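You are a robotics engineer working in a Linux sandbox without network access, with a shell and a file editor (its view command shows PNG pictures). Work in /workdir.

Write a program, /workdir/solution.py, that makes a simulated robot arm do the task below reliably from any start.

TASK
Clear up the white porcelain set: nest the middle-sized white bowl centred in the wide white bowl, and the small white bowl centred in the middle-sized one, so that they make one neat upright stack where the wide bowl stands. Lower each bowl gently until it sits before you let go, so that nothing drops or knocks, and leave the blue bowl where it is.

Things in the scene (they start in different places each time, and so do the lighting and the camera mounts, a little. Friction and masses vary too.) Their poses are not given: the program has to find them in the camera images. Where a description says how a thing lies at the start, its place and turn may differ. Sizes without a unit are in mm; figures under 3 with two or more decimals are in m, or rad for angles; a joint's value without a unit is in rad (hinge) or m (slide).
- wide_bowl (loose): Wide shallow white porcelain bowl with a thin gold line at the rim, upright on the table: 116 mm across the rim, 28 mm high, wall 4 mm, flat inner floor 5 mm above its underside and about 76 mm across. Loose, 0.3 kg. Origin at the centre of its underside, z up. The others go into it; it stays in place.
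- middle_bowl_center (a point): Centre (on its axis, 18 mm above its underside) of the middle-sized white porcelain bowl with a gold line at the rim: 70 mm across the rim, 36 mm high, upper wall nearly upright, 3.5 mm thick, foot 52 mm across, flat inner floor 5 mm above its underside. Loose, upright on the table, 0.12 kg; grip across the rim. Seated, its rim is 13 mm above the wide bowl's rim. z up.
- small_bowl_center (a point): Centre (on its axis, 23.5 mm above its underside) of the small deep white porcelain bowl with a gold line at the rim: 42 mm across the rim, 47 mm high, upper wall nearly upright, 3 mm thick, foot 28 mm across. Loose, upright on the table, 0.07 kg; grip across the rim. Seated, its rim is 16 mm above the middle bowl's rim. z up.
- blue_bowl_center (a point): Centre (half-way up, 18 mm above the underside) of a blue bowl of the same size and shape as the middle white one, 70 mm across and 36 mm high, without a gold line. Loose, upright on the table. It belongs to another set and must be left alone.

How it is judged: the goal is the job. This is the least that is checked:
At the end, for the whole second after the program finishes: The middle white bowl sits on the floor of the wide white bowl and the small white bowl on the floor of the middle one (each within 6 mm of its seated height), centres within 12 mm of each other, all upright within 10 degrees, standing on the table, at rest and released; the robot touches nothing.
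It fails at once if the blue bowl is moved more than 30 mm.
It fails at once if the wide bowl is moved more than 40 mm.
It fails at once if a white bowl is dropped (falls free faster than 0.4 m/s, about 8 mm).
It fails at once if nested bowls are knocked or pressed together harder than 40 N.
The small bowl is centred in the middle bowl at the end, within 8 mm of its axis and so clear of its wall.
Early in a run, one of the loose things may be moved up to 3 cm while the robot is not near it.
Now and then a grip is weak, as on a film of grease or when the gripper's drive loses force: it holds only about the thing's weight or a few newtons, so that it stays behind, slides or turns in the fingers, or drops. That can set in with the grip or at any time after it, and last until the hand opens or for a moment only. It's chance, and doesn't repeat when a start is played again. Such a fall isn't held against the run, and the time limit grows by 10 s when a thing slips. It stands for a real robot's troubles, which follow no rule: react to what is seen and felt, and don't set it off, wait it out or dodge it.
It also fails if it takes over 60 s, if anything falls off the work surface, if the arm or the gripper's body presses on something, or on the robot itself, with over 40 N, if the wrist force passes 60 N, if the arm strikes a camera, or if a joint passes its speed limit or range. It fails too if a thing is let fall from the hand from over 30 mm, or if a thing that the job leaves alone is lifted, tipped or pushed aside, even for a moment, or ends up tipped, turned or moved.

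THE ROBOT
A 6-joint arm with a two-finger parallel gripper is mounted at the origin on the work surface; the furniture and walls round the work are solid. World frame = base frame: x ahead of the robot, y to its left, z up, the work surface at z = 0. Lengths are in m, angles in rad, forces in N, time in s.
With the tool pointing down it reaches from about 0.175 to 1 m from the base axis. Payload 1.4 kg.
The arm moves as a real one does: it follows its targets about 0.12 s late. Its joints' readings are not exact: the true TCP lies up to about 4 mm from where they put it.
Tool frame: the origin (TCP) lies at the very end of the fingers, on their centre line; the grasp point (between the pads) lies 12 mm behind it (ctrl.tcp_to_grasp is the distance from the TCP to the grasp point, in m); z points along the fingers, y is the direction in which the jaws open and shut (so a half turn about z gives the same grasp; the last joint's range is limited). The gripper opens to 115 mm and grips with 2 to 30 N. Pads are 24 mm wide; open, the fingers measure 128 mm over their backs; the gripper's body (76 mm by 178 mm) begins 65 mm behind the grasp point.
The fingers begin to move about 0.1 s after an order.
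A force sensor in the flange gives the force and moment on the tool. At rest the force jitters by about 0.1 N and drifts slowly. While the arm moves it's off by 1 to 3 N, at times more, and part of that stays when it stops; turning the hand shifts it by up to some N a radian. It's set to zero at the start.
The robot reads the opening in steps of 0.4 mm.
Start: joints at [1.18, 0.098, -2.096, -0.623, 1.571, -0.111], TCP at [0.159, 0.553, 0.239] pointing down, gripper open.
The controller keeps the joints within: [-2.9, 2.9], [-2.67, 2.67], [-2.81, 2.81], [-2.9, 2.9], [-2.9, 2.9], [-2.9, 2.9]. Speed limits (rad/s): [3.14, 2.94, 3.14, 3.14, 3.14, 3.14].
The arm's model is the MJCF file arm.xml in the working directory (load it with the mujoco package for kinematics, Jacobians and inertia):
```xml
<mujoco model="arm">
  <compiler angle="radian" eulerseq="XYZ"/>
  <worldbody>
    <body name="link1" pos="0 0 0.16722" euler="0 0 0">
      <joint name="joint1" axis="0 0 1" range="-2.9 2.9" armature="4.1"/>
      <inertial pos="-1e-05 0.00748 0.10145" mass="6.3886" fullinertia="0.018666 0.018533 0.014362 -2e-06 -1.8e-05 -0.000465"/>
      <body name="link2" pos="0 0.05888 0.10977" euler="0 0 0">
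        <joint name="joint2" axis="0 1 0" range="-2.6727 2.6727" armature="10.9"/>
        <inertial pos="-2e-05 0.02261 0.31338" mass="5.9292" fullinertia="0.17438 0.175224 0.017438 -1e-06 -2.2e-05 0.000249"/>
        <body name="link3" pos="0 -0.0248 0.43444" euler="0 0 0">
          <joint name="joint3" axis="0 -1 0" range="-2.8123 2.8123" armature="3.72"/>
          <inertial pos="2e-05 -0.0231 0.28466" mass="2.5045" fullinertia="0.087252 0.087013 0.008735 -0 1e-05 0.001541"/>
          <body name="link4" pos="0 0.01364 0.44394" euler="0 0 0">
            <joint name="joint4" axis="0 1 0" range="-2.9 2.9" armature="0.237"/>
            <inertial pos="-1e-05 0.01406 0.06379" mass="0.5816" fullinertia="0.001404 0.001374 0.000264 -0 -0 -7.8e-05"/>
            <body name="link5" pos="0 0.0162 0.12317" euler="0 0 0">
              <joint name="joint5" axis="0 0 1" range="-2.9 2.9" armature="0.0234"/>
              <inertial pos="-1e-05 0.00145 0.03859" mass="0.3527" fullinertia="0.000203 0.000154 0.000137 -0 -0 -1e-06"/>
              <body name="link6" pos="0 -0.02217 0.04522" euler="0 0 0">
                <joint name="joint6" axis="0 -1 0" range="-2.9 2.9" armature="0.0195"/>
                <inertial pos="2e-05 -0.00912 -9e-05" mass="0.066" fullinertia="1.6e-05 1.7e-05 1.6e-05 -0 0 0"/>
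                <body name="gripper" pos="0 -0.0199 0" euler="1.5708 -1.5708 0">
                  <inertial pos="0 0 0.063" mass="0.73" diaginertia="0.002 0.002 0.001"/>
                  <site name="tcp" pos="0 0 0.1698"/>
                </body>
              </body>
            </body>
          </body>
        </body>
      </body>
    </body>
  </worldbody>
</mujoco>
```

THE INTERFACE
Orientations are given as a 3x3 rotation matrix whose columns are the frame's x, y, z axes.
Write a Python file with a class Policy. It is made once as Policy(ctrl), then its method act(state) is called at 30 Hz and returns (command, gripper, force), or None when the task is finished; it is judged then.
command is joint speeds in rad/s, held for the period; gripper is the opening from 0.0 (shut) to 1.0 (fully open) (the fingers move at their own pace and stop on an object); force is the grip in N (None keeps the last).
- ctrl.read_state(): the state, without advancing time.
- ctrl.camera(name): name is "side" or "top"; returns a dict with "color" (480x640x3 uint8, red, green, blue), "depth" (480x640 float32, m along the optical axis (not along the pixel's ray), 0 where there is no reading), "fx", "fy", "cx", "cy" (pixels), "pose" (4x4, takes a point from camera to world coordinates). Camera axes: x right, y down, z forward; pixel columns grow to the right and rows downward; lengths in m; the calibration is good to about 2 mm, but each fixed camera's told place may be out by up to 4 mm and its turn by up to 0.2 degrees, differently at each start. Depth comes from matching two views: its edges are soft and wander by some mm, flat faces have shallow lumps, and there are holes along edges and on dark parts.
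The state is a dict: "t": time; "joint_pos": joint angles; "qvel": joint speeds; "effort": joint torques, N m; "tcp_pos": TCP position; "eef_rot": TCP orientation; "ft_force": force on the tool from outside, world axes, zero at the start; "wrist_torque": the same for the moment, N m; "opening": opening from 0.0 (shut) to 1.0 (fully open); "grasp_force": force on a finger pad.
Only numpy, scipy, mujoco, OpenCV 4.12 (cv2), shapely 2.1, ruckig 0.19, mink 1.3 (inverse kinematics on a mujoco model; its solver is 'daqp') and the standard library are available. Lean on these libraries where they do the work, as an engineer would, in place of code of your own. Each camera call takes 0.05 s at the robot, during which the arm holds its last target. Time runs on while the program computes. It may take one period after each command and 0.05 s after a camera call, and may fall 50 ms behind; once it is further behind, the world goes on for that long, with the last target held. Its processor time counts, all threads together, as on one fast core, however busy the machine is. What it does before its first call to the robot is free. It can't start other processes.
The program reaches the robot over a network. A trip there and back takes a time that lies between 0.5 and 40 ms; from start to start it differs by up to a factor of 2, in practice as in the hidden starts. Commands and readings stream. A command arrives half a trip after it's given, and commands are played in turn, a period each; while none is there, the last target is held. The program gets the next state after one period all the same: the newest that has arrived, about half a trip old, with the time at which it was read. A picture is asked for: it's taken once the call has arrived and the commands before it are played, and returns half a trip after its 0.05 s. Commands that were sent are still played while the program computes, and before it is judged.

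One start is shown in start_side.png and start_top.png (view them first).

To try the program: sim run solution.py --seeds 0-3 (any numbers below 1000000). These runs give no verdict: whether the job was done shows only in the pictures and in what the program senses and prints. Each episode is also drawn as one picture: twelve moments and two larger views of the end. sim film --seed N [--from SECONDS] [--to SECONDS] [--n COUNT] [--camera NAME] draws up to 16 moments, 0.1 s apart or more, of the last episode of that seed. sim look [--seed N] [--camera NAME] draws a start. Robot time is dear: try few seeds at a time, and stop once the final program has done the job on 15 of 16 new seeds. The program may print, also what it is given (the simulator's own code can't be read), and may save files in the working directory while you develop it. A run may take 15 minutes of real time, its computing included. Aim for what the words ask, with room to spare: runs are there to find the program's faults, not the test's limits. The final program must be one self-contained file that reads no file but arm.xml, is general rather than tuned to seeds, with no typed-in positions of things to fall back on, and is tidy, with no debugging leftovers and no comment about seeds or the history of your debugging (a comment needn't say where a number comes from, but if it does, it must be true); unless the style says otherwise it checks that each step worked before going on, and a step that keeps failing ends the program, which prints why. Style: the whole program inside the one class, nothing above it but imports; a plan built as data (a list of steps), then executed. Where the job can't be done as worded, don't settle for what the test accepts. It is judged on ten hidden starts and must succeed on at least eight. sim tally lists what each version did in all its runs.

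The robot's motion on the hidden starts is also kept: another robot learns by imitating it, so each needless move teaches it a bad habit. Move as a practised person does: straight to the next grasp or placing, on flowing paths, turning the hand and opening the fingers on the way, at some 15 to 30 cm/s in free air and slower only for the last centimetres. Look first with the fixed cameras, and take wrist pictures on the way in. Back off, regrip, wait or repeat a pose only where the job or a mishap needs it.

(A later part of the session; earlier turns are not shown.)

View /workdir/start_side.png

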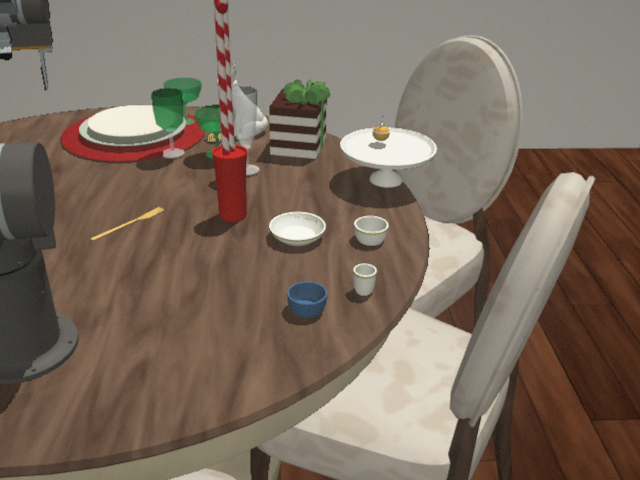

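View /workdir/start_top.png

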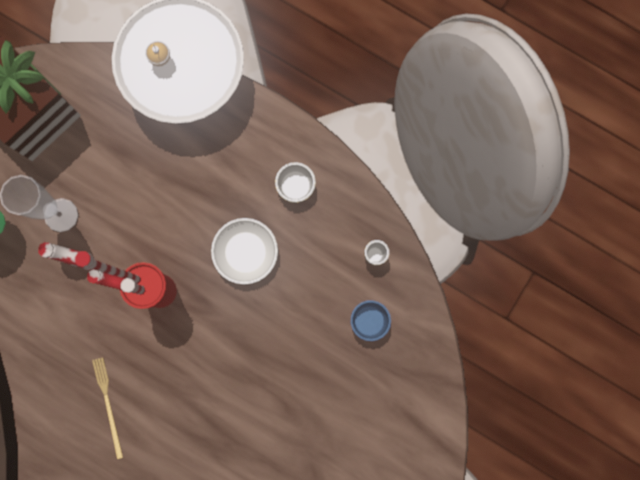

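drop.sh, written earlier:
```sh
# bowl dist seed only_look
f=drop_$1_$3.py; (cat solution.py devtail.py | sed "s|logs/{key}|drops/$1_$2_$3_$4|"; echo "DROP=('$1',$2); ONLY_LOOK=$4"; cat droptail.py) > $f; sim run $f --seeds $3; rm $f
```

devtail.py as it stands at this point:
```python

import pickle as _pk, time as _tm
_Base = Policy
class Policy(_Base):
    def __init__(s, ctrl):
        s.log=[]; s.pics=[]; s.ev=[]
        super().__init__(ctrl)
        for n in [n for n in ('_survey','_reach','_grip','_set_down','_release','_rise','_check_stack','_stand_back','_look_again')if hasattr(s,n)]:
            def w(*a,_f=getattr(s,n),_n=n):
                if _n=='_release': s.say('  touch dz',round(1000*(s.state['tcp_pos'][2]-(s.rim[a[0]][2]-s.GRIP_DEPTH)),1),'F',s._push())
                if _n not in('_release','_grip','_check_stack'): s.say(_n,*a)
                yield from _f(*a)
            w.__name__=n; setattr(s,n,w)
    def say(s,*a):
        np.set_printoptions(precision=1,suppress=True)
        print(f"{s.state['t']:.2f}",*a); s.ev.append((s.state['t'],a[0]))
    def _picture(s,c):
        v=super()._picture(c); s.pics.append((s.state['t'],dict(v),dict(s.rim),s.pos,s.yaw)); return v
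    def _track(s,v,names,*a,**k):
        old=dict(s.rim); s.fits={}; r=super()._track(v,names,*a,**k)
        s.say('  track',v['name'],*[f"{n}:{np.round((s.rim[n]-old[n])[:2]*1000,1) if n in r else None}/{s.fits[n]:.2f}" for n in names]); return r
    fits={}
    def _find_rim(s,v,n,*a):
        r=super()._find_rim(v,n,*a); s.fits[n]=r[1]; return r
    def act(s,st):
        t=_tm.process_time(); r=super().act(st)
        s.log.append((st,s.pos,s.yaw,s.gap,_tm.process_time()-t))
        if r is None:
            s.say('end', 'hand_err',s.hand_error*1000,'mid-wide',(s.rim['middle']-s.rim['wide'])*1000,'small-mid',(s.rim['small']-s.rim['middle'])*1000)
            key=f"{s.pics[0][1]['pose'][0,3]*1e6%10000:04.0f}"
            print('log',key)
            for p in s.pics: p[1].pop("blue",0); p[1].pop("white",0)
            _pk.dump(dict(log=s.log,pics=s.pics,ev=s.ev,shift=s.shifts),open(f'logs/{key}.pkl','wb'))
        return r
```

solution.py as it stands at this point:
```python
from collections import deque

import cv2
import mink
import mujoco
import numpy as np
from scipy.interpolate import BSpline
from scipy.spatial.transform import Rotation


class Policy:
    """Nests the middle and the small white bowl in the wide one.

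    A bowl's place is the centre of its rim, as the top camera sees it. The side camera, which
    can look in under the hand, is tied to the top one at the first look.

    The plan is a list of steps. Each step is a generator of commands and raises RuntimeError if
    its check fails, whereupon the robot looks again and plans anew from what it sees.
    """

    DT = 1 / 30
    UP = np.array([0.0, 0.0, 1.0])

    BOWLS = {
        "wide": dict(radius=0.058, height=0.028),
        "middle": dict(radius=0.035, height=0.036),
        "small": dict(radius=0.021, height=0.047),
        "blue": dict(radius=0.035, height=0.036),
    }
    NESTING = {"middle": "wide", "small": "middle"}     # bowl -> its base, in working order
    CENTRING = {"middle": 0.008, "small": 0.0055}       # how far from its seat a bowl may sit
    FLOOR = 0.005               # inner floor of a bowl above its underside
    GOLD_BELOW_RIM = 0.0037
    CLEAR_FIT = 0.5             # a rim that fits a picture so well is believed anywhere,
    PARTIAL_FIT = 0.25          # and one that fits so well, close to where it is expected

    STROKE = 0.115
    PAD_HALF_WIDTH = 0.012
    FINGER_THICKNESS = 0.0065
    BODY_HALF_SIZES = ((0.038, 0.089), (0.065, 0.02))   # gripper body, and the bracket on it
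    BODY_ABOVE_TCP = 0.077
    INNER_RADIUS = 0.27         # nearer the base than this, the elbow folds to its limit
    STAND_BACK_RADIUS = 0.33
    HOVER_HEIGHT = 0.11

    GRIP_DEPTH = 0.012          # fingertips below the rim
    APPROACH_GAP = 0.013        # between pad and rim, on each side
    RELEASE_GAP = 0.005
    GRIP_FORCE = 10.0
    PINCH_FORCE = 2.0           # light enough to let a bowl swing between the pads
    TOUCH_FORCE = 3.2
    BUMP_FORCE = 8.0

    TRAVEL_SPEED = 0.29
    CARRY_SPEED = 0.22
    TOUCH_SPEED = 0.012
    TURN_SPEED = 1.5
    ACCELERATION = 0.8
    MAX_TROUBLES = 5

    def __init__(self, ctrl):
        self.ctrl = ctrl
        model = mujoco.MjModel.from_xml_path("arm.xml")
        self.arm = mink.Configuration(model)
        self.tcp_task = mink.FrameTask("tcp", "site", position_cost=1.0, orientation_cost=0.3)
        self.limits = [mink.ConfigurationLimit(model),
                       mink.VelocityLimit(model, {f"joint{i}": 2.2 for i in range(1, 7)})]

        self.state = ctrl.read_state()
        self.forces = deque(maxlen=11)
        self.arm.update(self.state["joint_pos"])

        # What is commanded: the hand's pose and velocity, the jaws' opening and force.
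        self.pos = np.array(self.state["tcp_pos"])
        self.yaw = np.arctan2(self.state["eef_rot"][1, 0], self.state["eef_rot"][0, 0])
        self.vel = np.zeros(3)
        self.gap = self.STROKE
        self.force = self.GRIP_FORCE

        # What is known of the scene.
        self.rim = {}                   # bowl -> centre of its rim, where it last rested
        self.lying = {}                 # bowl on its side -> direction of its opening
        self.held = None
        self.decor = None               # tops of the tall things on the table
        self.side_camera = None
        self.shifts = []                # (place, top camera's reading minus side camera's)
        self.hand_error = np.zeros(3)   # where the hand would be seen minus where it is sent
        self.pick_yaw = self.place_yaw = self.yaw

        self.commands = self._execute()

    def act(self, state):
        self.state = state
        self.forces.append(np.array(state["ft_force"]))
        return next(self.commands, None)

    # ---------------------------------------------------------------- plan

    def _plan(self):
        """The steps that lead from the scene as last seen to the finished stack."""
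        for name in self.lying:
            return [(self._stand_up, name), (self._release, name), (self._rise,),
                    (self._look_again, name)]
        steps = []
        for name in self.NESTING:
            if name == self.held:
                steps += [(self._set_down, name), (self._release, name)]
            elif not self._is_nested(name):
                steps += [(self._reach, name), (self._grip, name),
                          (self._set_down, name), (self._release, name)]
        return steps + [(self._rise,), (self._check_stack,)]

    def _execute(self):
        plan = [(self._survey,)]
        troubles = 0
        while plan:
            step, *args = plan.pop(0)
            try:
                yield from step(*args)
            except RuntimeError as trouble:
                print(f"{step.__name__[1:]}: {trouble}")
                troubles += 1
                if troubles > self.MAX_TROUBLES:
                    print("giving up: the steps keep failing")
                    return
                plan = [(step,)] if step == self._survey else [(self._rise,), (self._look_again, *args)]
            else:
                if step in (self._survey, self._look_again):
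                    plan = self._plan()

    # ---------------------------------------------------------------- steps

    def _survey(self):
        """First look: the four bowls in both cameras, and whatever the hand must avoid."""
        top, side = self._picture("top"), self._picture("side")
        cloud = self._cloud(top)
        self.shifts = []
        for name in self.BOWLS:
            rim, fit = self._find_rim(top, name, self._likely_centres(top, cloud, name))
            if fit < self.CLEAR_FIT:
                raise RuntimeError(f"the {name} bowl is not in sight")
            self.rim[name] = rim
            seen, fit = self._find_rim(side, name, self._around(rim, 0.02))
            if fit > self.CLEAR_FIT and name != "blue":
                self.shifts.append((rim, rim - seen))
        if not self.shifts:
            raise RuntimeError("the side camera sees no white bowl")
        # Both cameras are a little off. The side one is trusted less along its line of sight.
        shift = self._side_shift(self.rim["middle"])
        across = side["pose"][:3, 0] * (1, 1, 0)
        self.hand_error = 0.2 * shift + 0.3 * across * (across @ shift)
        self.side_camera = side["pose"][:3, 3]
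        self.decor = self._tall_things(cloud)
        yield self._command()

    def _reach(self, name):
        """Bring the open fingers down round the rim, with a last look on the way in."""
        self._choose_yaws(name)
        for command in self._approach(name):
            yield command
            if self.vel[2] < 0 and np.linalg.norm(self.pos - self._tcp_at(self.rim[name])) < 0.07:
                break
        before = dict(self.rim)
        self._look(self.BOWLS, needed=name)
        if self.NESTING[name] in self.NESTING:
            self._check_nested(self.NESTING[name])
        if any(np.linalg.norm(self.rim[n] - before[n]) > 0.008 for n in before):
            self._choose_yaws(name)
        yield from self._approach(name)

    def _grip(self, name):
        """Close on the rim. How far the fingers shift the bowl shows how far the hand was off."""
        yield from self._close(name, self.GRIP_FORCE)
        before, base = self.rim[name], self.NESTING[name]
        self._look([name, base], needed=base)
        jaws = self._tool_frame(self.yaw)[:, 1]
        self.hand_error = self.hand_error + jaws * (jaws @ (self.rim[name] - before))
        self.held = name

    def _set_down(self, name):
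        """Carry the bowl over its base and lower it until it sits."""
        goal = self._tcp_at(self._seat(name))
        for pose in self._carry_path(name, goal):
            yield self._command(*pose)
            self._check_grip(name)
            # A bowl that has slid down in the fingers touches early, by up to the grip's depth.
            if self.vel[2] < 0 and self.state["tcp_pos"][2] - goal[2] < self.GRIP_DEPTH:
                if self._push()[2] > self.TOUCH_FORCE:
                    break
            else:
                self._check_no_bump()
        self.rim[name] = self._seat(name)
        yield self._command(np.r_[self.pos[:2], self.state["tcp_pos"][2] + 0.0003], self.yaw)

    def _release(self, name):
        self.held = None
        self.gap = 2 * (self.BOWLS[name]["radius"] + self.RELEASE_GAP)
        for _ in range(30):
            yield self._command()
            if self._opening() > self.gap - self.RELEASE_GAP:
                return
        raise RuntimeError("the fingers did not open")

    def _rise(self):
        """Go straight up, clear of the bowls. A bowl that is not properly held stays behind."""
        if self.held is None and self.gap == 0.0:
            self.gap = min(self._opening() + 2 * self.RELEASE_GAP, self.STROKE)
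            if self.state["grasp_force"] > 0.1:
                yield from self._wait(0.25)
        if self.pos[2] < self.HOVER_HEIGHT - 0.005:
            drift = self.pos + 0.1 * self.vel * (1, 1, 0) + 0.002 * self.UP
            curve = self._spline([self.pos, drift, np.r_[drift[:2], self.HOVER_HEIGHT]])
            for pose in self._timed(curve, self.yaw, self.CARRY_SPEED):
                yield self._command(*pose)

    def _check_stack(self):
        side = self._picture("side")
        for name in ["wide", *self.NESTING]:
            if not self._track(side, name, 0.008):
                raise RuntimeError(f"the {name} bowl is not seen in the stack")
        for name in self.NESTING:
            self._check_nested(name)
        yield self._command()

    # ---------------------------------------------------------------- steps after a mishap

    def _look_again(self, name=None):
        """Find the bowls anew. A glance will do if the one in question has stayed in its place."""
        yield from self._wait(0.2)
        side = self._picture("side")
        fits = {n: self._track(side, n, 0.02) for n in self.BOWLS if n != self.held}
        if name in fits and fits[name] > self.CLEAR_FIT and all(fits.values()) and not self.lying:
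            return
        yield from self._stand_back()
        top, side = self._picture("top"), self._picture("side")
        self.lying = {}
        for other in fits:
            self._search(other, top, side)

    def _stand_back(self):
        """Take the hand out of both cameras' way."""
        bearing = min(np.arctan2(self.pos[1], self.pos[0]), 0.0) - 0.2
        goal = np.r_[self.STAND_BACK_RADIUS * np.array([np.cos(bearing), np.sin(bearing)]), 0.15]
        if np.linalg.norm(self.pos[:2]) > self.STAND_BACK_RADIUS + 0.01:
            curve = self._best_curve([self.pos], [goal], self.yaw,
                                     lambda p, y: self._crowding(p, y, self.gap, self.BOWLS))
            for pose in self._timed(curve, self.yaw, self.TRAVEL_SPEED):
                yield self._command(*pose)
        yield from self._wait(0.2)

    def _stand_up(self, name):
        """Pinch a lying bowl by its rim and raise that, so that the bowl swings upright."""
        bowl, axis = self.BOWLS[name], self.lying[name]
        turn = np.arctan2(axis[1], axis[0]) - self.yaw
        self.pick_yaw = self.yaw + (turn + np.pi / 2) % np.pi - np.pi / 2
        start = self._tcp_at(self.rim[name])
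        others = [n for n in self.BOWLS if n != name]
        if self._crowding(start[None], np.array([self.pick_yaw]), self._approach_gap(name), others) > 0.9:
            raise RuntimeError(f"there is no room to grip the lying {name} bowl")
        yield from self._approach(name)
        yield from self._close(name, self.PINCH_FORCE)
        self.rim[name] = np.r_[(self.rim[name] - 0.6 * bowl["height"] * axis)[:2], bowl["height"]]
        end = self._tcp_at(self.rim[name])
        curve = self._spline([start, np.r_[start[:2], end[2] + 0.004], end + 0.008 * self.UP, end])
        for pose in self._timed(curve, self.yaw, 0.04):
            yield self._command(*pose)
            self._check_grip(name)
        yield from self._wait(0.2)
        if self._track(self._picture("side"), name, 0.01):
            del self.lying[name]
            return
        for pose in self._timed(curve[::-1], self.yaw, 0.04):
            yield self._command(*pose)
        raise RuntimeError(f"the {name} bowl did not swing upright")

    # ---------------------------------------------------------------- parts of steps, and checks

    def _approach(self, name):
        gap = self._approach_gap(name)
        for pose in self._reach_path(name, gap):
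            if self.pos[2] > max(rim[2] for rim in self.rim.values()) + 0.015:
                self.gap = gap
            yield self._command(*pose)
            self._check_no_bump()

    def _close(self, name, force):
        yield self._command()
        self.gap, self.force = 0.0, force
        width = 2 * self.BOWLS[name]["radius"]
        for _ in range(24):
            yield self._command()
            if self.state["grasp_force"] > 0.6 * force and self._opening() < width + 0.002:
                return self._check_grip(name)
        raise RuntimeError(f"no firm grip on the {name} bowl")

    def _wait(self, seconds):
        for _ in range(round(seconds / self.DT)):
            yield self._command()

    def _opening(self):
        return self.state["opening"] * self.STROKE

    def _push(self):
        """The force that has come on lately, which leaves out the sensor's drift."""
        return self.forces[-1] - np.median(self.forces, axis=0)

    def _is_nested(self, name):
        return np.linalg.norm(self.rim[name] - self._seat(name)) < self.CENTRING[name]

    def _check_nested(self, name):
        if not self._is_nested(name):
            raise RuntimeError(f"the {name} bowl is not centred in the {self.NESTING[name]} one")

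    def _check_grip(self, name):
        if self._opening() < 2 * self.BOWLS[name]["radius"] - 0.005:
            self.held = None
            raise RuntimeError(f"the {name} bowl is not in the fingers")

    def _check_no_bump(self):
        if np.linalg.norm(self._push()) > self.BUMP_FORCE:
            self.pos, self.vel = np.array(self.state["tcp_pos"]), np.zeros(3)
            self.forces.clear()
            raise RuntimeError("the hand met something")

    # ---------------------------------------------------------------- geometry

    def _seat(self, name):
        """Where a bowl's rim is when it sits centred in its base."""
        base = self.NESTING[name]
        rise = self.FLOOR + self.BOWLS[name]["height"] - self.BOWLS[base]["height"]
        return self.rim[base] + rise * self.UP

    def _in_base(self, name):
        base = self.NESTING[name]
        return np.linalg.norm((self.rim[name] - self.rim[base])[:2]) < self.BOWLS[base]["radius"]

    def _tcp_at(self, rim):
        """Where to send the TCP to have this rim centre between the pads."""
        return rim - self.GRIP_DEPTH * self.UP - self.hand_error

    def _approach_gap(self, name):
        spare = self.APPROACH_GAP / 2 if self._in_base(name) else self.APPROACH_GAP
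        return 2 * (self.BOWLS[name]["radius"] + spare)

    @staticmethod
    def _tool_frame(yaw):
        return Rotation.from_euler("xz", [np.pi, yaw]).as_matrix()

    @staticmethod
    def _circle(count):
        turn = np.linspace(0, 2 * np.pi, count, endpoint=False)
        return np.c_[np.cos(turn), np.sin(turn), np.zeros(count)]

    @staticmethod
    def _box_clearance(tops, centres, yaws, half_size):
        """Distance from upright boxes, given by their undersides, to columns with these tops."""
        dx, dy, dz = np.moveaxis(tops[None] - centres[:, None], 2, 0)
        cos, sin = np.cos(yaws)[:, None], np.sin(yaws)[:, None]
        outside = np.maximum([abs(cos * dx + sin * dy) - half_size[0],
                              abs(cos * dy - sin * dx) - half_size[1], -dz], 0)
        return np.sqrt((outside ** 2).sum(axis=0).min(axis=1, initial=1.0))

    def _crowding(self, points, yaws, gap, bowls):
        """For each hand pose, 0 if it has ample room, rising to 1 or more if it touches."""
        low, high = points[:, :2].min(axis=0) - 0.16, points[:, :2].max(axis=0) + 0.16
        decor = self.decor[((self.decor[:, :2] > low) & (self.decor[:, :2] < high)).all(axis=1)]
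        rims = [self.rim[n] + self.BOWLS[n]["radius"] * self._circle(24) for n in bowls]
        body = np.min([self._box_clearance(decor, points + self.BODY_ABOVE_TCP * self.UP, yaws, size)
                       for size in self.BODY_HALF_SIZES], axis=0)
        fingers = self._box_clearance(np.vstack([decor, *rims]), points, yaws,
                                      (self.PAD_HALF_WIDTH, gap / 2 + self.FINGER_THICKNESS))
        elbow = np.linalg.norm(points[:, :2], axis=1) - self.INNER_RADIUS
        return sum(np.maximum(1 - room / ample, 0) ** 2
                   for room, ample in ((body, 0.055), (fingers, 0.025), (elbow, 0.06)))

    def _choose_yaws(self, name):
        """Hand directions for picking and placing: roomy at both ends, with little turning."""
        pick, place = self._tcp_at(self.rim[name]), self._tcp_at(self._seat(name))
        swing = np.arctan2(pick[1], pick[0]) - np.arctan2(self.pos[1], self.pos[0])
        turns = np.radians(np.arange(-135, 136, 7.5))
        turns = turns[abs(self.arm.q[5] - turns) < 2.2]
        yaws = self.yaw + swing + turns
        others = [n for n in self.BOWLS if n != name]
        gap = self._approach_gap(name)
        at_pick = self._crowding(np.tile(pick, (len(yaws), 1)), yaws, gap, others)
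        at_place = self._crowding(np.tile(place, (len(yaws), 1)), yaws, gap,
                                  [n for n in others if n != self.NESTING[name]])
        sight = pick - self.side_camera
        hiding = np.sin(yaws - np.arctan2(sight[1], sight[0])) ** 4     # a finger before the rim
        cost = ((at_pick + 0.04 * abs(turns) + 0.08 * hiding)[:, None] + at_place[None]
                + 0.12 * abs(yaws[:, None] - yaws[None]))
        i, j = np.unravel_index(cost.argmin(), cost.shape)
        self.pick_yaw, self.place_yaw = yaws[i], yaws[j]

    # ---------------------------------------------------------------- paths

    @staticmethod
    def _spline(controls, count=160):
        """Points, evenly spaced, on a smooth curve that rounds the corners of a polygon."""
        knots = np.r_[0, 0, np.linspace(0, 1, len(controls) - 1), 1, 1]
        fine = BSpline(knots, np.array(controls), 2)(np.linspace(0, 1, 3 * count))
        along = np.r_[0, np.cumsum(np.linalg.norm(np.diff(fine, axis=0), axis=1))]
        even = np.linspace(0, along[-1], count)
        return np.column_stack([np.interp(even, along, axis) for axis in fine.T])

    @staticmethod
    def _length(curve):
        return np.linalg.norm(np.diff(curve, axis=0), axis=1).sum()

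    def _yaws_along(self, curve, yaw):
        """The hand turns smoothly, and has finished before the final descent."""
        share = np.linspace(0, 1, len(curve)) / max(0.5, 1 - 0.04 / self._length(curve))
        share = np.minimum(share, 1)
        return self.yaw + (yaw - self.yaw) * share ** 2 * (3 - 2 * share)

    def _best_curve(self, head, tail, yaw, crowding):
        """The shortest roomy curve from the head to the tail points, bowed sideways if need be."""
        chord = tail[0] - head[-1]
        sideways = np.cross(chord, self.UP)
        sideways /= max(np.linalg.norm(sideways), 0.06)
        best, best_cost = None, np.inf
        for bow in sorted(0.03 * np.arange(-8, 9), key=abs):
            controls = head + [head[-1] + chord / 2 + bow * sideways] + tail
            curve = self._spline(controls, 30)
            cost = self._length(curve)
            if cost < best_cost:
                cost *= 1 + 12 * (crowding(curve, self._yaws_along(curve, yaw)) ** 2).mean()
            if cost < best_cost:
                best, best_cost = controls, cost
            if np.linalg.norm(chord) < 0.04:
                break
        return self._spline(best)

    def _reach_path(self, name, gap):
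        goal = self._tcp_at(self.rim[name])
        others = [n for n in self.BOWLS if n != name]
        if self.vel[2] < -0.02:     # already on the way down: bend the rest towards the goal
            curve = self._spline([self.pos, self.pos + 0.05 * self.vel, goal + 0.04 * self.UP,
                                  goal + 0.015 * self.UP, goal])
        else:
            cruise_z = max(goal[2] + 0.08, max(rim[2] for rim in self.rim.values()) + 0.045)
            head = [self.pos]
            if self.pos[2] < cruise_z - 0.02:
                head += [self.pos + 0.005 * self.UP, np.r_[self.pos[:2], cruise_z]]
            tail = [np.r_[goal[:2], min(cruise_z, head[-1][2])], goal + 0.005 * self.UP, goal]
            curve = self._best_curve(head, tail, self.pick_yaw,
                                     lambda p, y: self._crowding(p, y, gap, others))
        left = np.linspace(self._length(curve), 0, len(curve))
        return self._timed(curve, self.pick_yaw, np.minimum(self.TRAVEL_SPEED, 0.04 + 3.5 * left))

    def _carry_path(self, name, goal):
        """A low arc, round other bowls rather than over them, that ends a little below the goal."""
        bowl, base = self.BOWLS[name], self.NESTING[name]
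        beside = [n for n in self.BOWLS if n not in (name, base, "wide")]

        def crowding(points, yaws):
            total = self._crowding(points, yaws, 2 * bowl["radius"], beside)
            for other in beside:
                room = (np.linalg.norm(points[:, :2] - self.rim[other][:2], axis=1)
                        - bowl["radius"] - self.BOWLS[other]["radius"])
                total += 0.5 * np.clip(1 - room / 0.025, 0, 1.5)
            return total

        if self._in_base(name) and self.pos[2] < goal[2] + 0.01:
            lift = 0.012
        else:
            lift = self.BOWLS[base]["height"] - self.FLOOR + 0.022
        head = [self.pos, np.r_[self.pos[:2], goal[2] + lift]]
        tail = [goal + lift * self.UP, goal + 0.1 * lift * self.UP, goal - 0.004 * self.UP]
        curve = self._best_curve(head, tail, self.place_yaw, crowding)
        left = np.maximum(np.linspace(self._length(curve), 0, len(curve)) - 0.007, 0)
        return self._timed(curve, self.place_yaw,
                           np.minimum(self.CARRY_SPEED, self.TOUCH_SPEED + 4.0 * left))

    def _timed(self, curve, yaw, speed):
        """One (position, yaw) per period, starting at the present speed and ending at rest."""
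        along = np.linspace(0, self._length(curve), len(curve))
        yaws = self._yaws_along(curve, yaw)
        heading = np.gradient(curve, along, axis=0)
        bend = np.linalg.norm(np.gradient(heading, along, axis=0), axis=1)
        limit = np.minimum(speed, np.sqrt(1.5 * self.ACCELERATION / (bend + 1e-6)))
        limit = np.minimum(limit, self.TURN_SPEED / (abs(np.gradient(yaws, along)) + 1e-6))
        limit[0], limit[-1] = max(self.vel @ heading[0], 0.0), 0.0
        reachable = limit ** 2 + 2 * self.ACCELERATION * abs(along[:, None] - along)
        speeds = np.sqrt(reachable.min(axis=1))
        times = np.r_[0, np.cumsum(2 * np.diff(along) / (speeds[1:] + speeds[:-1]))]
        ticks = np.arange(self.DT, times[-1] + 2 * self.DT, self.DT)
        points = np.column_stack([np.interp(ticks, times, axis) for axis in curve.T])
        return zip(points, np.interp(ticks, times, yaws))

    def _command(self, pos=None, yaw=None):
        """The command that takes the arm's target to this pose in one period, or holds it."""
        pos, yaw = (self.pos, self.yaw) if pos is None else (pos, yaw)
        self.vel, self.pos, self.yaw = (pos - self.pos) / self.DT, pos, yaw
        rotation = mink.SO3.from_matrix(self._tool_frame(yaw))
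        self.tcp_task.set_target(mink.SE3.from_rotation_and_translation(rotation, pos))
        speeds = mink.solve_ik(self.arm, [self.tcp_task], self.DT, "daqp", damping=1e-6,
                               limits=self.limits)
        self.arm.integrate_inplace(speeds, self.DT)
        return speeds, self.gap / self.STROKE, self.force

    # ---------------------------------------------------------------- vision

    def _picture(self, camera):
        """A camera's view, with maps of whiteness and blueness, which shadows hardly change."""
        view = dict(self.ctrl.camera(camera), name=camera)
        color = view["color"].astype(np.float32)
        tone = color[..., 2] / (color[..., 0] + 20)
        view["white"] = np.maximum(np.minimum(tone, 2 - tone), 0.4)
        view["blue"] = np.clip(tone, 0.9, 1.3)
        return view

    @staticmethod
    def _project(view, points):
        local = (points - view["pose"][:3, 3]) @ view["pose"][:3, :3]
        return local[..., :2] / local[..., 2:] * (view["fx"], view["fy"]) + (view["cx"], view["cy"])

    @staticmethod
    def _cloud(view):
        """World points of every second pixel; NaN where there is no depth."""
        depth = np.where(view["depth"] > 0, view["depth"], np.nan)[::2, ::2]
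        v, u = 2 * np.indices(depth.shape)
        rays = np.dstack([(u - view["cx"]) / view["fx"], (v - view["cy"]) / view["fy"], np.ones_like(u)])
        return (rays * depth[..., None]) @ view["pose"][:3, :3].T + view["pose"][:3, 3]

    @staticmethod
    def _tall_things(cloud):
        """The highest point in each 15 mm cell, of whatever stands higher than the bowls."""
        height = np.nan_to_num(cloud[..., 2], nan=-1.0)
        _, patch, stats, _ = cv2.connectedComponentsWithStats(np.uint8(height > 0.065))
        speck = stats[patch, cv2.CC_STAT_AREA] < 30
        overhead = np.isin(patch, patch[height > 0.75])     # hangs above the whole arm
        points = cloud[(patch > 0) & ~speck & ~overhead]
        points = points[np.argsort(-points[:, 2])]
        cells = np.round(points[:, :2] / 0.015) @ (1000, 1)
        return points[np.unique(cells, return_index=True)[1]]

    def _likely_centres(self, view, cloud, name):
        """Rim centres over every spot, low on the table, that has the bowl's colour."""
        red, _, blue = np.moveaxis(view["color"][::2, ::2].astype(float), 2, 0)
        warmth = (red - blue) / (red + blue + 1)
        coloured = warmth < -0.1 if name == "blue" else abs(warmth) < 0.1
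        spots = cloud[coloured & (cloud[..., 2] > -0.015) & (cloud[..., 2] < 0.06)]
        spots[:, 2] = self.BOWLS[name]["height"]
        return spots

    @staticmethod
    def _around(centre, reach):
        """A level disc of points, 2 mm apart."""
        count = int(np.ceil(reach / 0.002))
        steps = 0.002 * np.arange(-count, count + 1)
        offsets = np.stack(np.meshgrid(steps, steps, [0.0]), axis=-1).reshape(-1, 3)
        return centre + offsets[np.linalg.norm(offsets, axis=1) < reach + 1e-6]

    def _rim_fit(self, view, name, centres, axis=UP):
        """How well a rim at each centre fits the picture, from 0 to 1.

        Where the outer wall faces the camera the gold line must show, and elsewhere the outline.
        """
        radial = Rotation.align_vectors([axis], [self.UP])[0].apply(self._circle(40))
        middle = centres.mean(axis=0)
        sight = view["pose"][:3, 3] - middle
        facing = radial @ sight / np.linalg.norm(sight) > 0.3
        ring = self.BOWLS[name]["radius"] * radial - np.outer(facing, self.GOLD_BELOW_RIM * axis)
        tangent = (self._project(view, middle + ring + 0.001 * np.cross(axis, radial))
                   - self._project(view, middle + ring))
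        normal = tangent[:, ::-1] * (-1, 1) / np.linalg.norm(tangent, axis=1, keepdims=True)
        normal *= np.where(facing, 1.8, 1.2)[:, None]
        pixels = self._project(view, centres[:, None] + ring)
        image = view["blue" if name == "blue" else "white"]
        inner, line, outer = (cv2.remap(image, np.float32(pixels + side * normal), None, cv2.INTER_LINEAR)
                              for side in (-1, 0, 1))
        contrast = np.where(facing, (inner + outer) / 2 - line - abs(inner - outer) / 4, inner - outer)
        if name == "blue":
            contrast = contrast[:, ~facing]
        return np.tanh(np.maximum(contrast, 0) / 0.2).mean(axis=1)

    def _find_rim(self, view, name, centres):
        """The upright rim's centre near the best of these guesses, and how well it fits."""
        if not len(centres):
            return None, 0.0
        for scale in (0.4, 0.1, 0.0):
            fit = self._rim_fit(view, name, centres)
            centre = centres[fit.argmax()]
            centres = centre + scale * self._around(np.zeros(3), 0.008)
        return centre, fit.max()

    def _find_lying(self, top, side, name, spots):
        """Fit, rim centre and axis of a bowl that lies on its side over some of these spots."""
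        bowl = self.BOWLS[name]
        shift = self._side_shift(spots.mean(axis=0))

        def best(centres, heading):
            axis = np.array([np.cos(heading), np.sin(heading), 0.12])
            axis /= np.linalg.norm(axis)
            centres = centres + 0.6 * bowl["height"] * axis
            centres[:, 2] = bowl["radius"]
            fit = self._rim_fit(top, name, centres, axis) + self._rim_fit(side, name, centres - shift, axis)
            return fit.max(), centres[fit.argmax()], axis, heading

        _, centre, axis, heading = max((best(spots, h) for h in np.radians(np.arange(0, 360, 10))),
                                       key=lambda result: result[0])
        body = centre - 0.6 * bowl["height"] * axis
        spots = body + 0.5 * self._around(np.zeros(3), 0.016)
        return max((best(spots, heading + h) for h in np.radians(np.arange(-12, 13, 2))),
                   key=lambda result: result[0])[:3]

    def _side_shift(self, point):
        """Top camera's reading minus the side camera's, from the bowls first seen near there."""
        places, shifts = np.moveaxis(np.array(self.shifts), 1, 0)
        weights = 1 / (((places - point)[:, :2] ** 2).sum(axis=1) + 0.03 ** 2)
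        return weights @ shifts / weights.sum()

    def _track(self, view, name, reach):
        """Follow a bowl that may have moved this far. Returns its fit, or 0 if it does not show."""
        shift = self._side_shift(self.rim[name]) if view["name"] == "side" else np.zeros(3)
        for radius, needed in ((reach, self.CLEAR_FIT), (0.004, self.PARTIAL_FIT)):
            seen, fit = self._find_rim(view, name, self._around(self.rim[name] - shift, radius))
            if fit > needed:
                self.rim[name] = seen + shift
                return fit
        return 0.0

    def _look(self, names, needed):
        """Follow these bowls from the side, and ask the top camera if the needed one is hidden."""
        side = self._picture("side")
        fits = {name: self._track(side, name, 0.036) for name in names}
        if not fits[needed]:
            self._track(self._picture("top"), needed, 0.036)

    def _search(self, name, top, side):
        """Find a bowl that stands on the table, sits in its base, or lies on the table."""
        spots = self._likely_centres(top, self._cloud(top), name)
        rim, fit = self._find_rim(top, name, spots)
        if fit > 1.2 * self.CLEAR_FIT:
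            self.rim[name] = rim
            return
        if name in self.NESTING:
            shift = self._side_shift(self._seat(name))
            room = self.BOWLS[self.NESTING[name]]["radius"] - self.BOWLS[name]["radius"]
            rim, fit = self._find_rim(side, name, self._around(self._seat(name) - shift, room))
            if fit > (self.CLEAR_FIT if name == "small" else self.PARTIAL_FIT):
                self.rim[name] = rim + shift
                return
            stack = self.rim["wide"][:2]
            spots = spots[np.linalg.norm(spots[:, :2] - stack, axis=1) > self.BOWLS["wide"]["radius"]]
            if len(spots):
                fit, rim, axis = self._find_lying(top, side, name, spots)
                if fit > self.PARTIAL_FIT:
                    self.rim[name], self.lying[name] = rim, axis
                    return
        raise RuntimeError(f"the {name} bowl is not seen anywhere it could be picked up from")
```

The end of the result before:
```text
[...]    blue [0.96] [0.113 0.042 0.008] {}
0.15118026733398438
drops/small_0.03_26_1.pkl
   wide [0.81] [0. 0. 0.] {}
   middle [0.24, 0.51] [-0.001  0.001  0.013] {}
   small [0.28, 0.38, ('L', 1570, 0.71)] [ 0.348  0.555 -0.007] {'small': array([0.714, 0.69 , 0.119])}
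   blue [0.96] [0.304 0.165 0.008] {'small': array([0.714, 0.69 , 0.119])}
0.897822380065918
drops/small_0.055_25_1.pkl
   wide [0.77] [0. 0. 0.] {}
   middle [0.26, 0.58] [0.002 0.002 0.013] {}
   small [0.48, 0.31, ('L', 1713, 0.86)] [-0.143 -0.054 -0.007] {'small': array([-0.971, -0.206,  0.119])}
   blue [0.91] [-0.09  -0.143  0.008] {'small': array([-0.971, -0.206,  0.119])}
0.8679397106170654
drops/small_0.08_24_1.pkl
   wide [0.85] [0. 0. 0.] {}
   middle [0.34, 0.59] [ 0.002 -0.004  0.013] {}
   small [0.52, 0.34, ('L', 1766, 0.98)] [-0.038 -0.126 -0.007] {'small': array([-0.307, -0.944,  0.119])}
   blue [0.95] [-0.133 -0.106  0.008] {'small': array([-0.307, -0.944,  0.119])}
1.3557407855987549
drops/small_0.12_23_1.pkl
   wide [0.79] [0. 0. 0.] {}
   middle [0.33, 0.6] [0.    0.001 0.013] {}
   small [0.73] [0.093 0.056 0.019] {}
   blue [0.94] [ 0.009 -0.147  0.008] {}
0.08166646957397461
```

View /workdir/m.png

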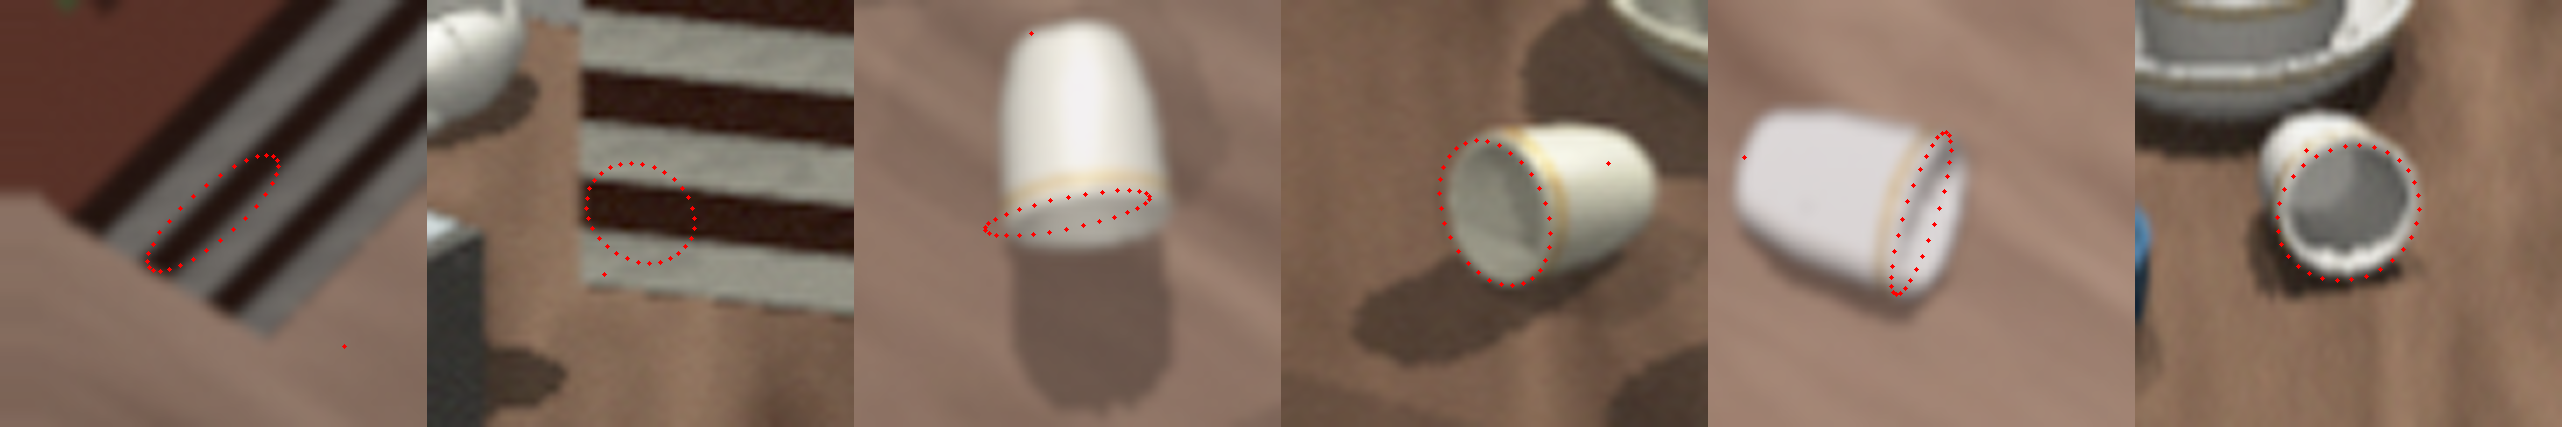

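```bash
cd /workdir; python - <<'E'
s=open('solution.py').read()
a=s.index('    def _find_lying');b=s.index('    def _side_shift')
s=s[:a]+'''    def _find_lying(self, top, side, name, spots):
        """Fit, rim centre and axis of a bowl that lies on its side over one of these spots."""
        bowl = self.BOWLS[name]
        shift = self._side_shift(spots.mean(axis=0))

        def best(bellies, heading, slope):
            axis = Rotation.from_euler("yz", [-slope, heading]).apply([1.0, 0.0, 0.0])
            centres = np.c_[bellies[:, :2], np.full(len(bellies), bowl["radius"] - 0.002)]
            centres += bowl["height"] / 2 * axis
            fit = self._rim_fit(top, name, centres, axis) + self._rim_fit(side, name, centres - shift, axis)
            return fit.max() / 2, centres[fit.argmax()], axis, bellies[fit.argmax()], heading

        *_, belly, heading = max((best(spots, h, 0.3) for h in np.radians(np.arange(0, 360, 10))),
                                 key=lambda result: result[0])
        spots = belly + 0.5 * self._around(np.zeros(3), 0.014)
        return max((best(spots, heading + turn, slope) for turn in np.radians(np.arange(-12, 13, 3))
                    for slope in (0.2, 0.3, 0.4)), key=lambda result: result[0])[:3]

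'''+s[b:]
s=s.replace('''            stack = self.rim["wide"][:2]
            spots = spots[np.linalg.norm(spots[:, :2] - stack, axis=1) > self.BOWLS["wide"]["radius"]]
''','''            off_stack = np.linalg.norm((spots - self.rim["wide"])[:, :2], axis=1) > self.BOWLS["wide"]["radius"]
            off_decor = KDTree(self.decor[:, :2]).query(spots[:, :2])[0] > 0.04
            spots = spots[off_stack & off_decor]
''').replace('''                if fit > self.PARTIAL_FIT:
                    self.rim[name], self.lying''','''                if fit > 0.7 * self.CLEAR_FIT:
                    self.rim[name], self.lying''').replace("from scipy.spatial.transform","from scipy.spatial import KDTree\nfrom scipy.spatial.transform")
open('solution.py','w').write(s)
d=open('devtail.py').read()
a=d.index('    def _track');b=d.index('    def act(')
d=d[:a]+'''    def _track(s,v,n,*a):
        old=s.rim[n]; r=super()._track(v,n,*a); d=(s.rim[n]-old)[:2]*1000
        if not r or np.linalg.norm(d)>2.5: s.say('  track',v['name'],n,d,round(float(r),2))
        return r
    def _search(s,n,*a):
        super()._search(n,*a); s.say('  search',n,(s.rim[n]-s.rim['wide'])*1000,{k:v*100 for k,v in s.lying.items()})
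'''+d[b:]
d=d.replace("'_stand_back'","'_stand_back','_stand_up'")
open('devtail.py','w').write(d)
E
OMP_NUM_THREADS=1 python off4.py | grep "'L'"; sh drop.sh small 0.08 24 0;  sh drop.sh small 0.055 25 0
```

View /workdir/m.png

```text
   small [0.28, 0.38, ('L', 102, 0.27)] the small bowl is not seen anywhere it could be picked up from
   small [0.48, 0.31, ('L', 251, 0.62)] [-0.146 -0.059 -0.002] {'small': array([-0.948, -0.116,  0.296])}
   small [0.52, 0.34, ('L', 280, 0.66)] [-0.039 -0.128 -0.002] {'small': array([-0.279, -0.914,  0.296])}
seed 24: ran (25.22 s, 0.2 s of it while the program computed)
  peaks (forces smoothed over 0.04 s; joint_speed as a share of its limit): {'wrist_N': 5.51, 'joint_speed': 0.58}
  printed:
    0.00 _survey
    0.23 _reach middle
    3.03   track side middle [23.4 -1.8] 0.85
    4.16 _set_down middle
    6.49   touch dz 1.4 F [-1.2  0.3  6.1]
    6.69 _reach small
    8.53   track side wide [0. 0.] 0.0
    8.53   track side middle [0. 0.] 0.0
    8.53   track side blue [-3.2 -4.2] 0.31
    9.65   track side middle [0. 0.] 0.0
    9.65   track top middle [0. 0.] 0.0
    9.65 _set_down small
    11.57 FORCED DROP ('small', 0.08)
    set_down: the small bowl is not in the fingers
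    11.97 _rise
    12.34 _look_again small
    12.54   track side small [0. 0.] 0.0
    12.54   track side blue [3. 4.] 0.96
    12.54 _stand_back
    14.47   search wide [0. 0. 0.] {}
    14.47   search middle [ 2.6 -2.4 13. ] {}
    14.47   search small [-62.2 -95.   -2.1] {'small': array([-68.7, -66.4,  29.6])}
    14.47   search blue [-132.8 -105.7    8. ] {'small': array([-68.7, -66.4,  29.6])}
    14.47 _stand_up small
    18.43   touch dz -0.2 F [-0.1  0.1  3.2]
    18.68 _rise
    19.35 _look_again small
    19.55   track side small [8.  8.6] 0.51
    19.55   track side blue [-0.4 -3.4] 0.96
    19.55 _reach small
    21.02 _set_down small
    23.02   touch dz 0.9 F [-1.5  0.1  6.2]
    23.22 _rise
    23.92 end hand_err [-3.3  5.5 -0. ] mid-wide [ 2.8 -1.2 13. ] small-mid [-0.4 -1.4 16. ]
    log 1697
seed 24 drawn, picture: /workdir/pics/film_23_24.png
1 run
seed 25: ran (37.51 s, 0.07 s of it while the program computed)
  peaks (forces smoothed over 0.04 s; joint_speed as a share of its limit): {'wrist_N': 4.56, 'joint_speed': 0.33}
  printed:
    0.00 _survey
    0.15 _reach middle
    3.77 _set_down middle
    5.91   touch dz 2.0 F [-1.1  0.6  5. ]
    6.11 _reach small
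    7.88   track side wide [0. 0.] 0.0
    7.88   track side middle [0. 0.] 0.0
    7.88   track side small [-14.2  19.8] 0.8
    9.04 _set_down small
    10.91 FORCED DROP ('small', 0.055)
    set_down: the small bowl is not in the fingers
    11.31 _rise
    11.81 _look_again small
    12.01   track side small [0. 0.] 0.0
    12.01 _stand_back
    13.94   search wide [0. 0. 0.] {}
    13.94   search middle [ 0.4  1.2 13. ] {}
    13.94   search small [-118.1  -46.    19. ] {}
    13.94   search blue [ -89.9 -143.3    8. ] {}
    13.94 _reach small
    15.07   track side small [-3.2 -5. ] 0.36
    grip: the small bowl is not in the fingers
    16.23 _rise
    17.16 _look_again small
    17.36 _stand_back
    18.88   search wide [0. 0. 0.] {}
    18.88   search middle [ 0.2  1.4 13. ] {}
    18.88   search small [-117.8  -46.5   19. ] {}
    18.88   search blue [ -90.1 -143.2    8. ] {}
    18.88 _reach small
    20.04   track side small [-2.8 -5.2] 0.37
    grip: the small bowl is not in the fingers
    21.21 _rise
    22.14 _look_again small
    22.34 _stand_back
    23.88   search wide [0. 0. 0.] {}
    23.88   search middle [ 0.4  1.2 13. ] {}
    23.88   search small [-118.5  -45.7   19. ] {}
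    23.88   search blue [ -90.  -143.3    8. ] {}
    23.88 _reach small
    25.02   track side small [-3.6 -5.2] 0.37
    grip: the small bowl is not in the fingers
    26.18 _rise
    27.12 _look_again small
    27.32 _stand_back
    28.84   search wide [0. 0. 0.] {}
    28.84   search middle [ 0.4  1.  13. ] {}
    28.84   search small [-120.3  -44.2   19. ] {}
    28.84   search blue [ -89.9 -143.2    8. ] {}
    28.84 _reach small
    30.00   track side small [-3.2 -5. ] 0.36
    grip: the small bowl is not in the fingers
    31.17 _rise
    32.10 _look_again small
    32.30   track side small [-4.  1.] 0.37
    32.30 _stand_back
    33.83   search wide [0. 0. 0.] {}
    33.83   search middle [ 0.4  1.2 13. ] {}
    33.83   search small [-123.6  -42.4   19. ] {}
    33.83   search blue [ -90.  -143.3    8. ] {}
    33.83 _reach small
    34.98   track side small [-3.6 -5.2] 0.37
    grip: the small bowl is not in the fingers
    giving up: the steps keep failing
    36.14 end hand_err [-1.7 -0.5 -0. ] mid-wide [-0.  1. 13.] small-mid [-127.6  -48.8    6. ]
    log 4652
seed 25 drawn, picture: /workdir/pics/film_24_25.png
1 run
```

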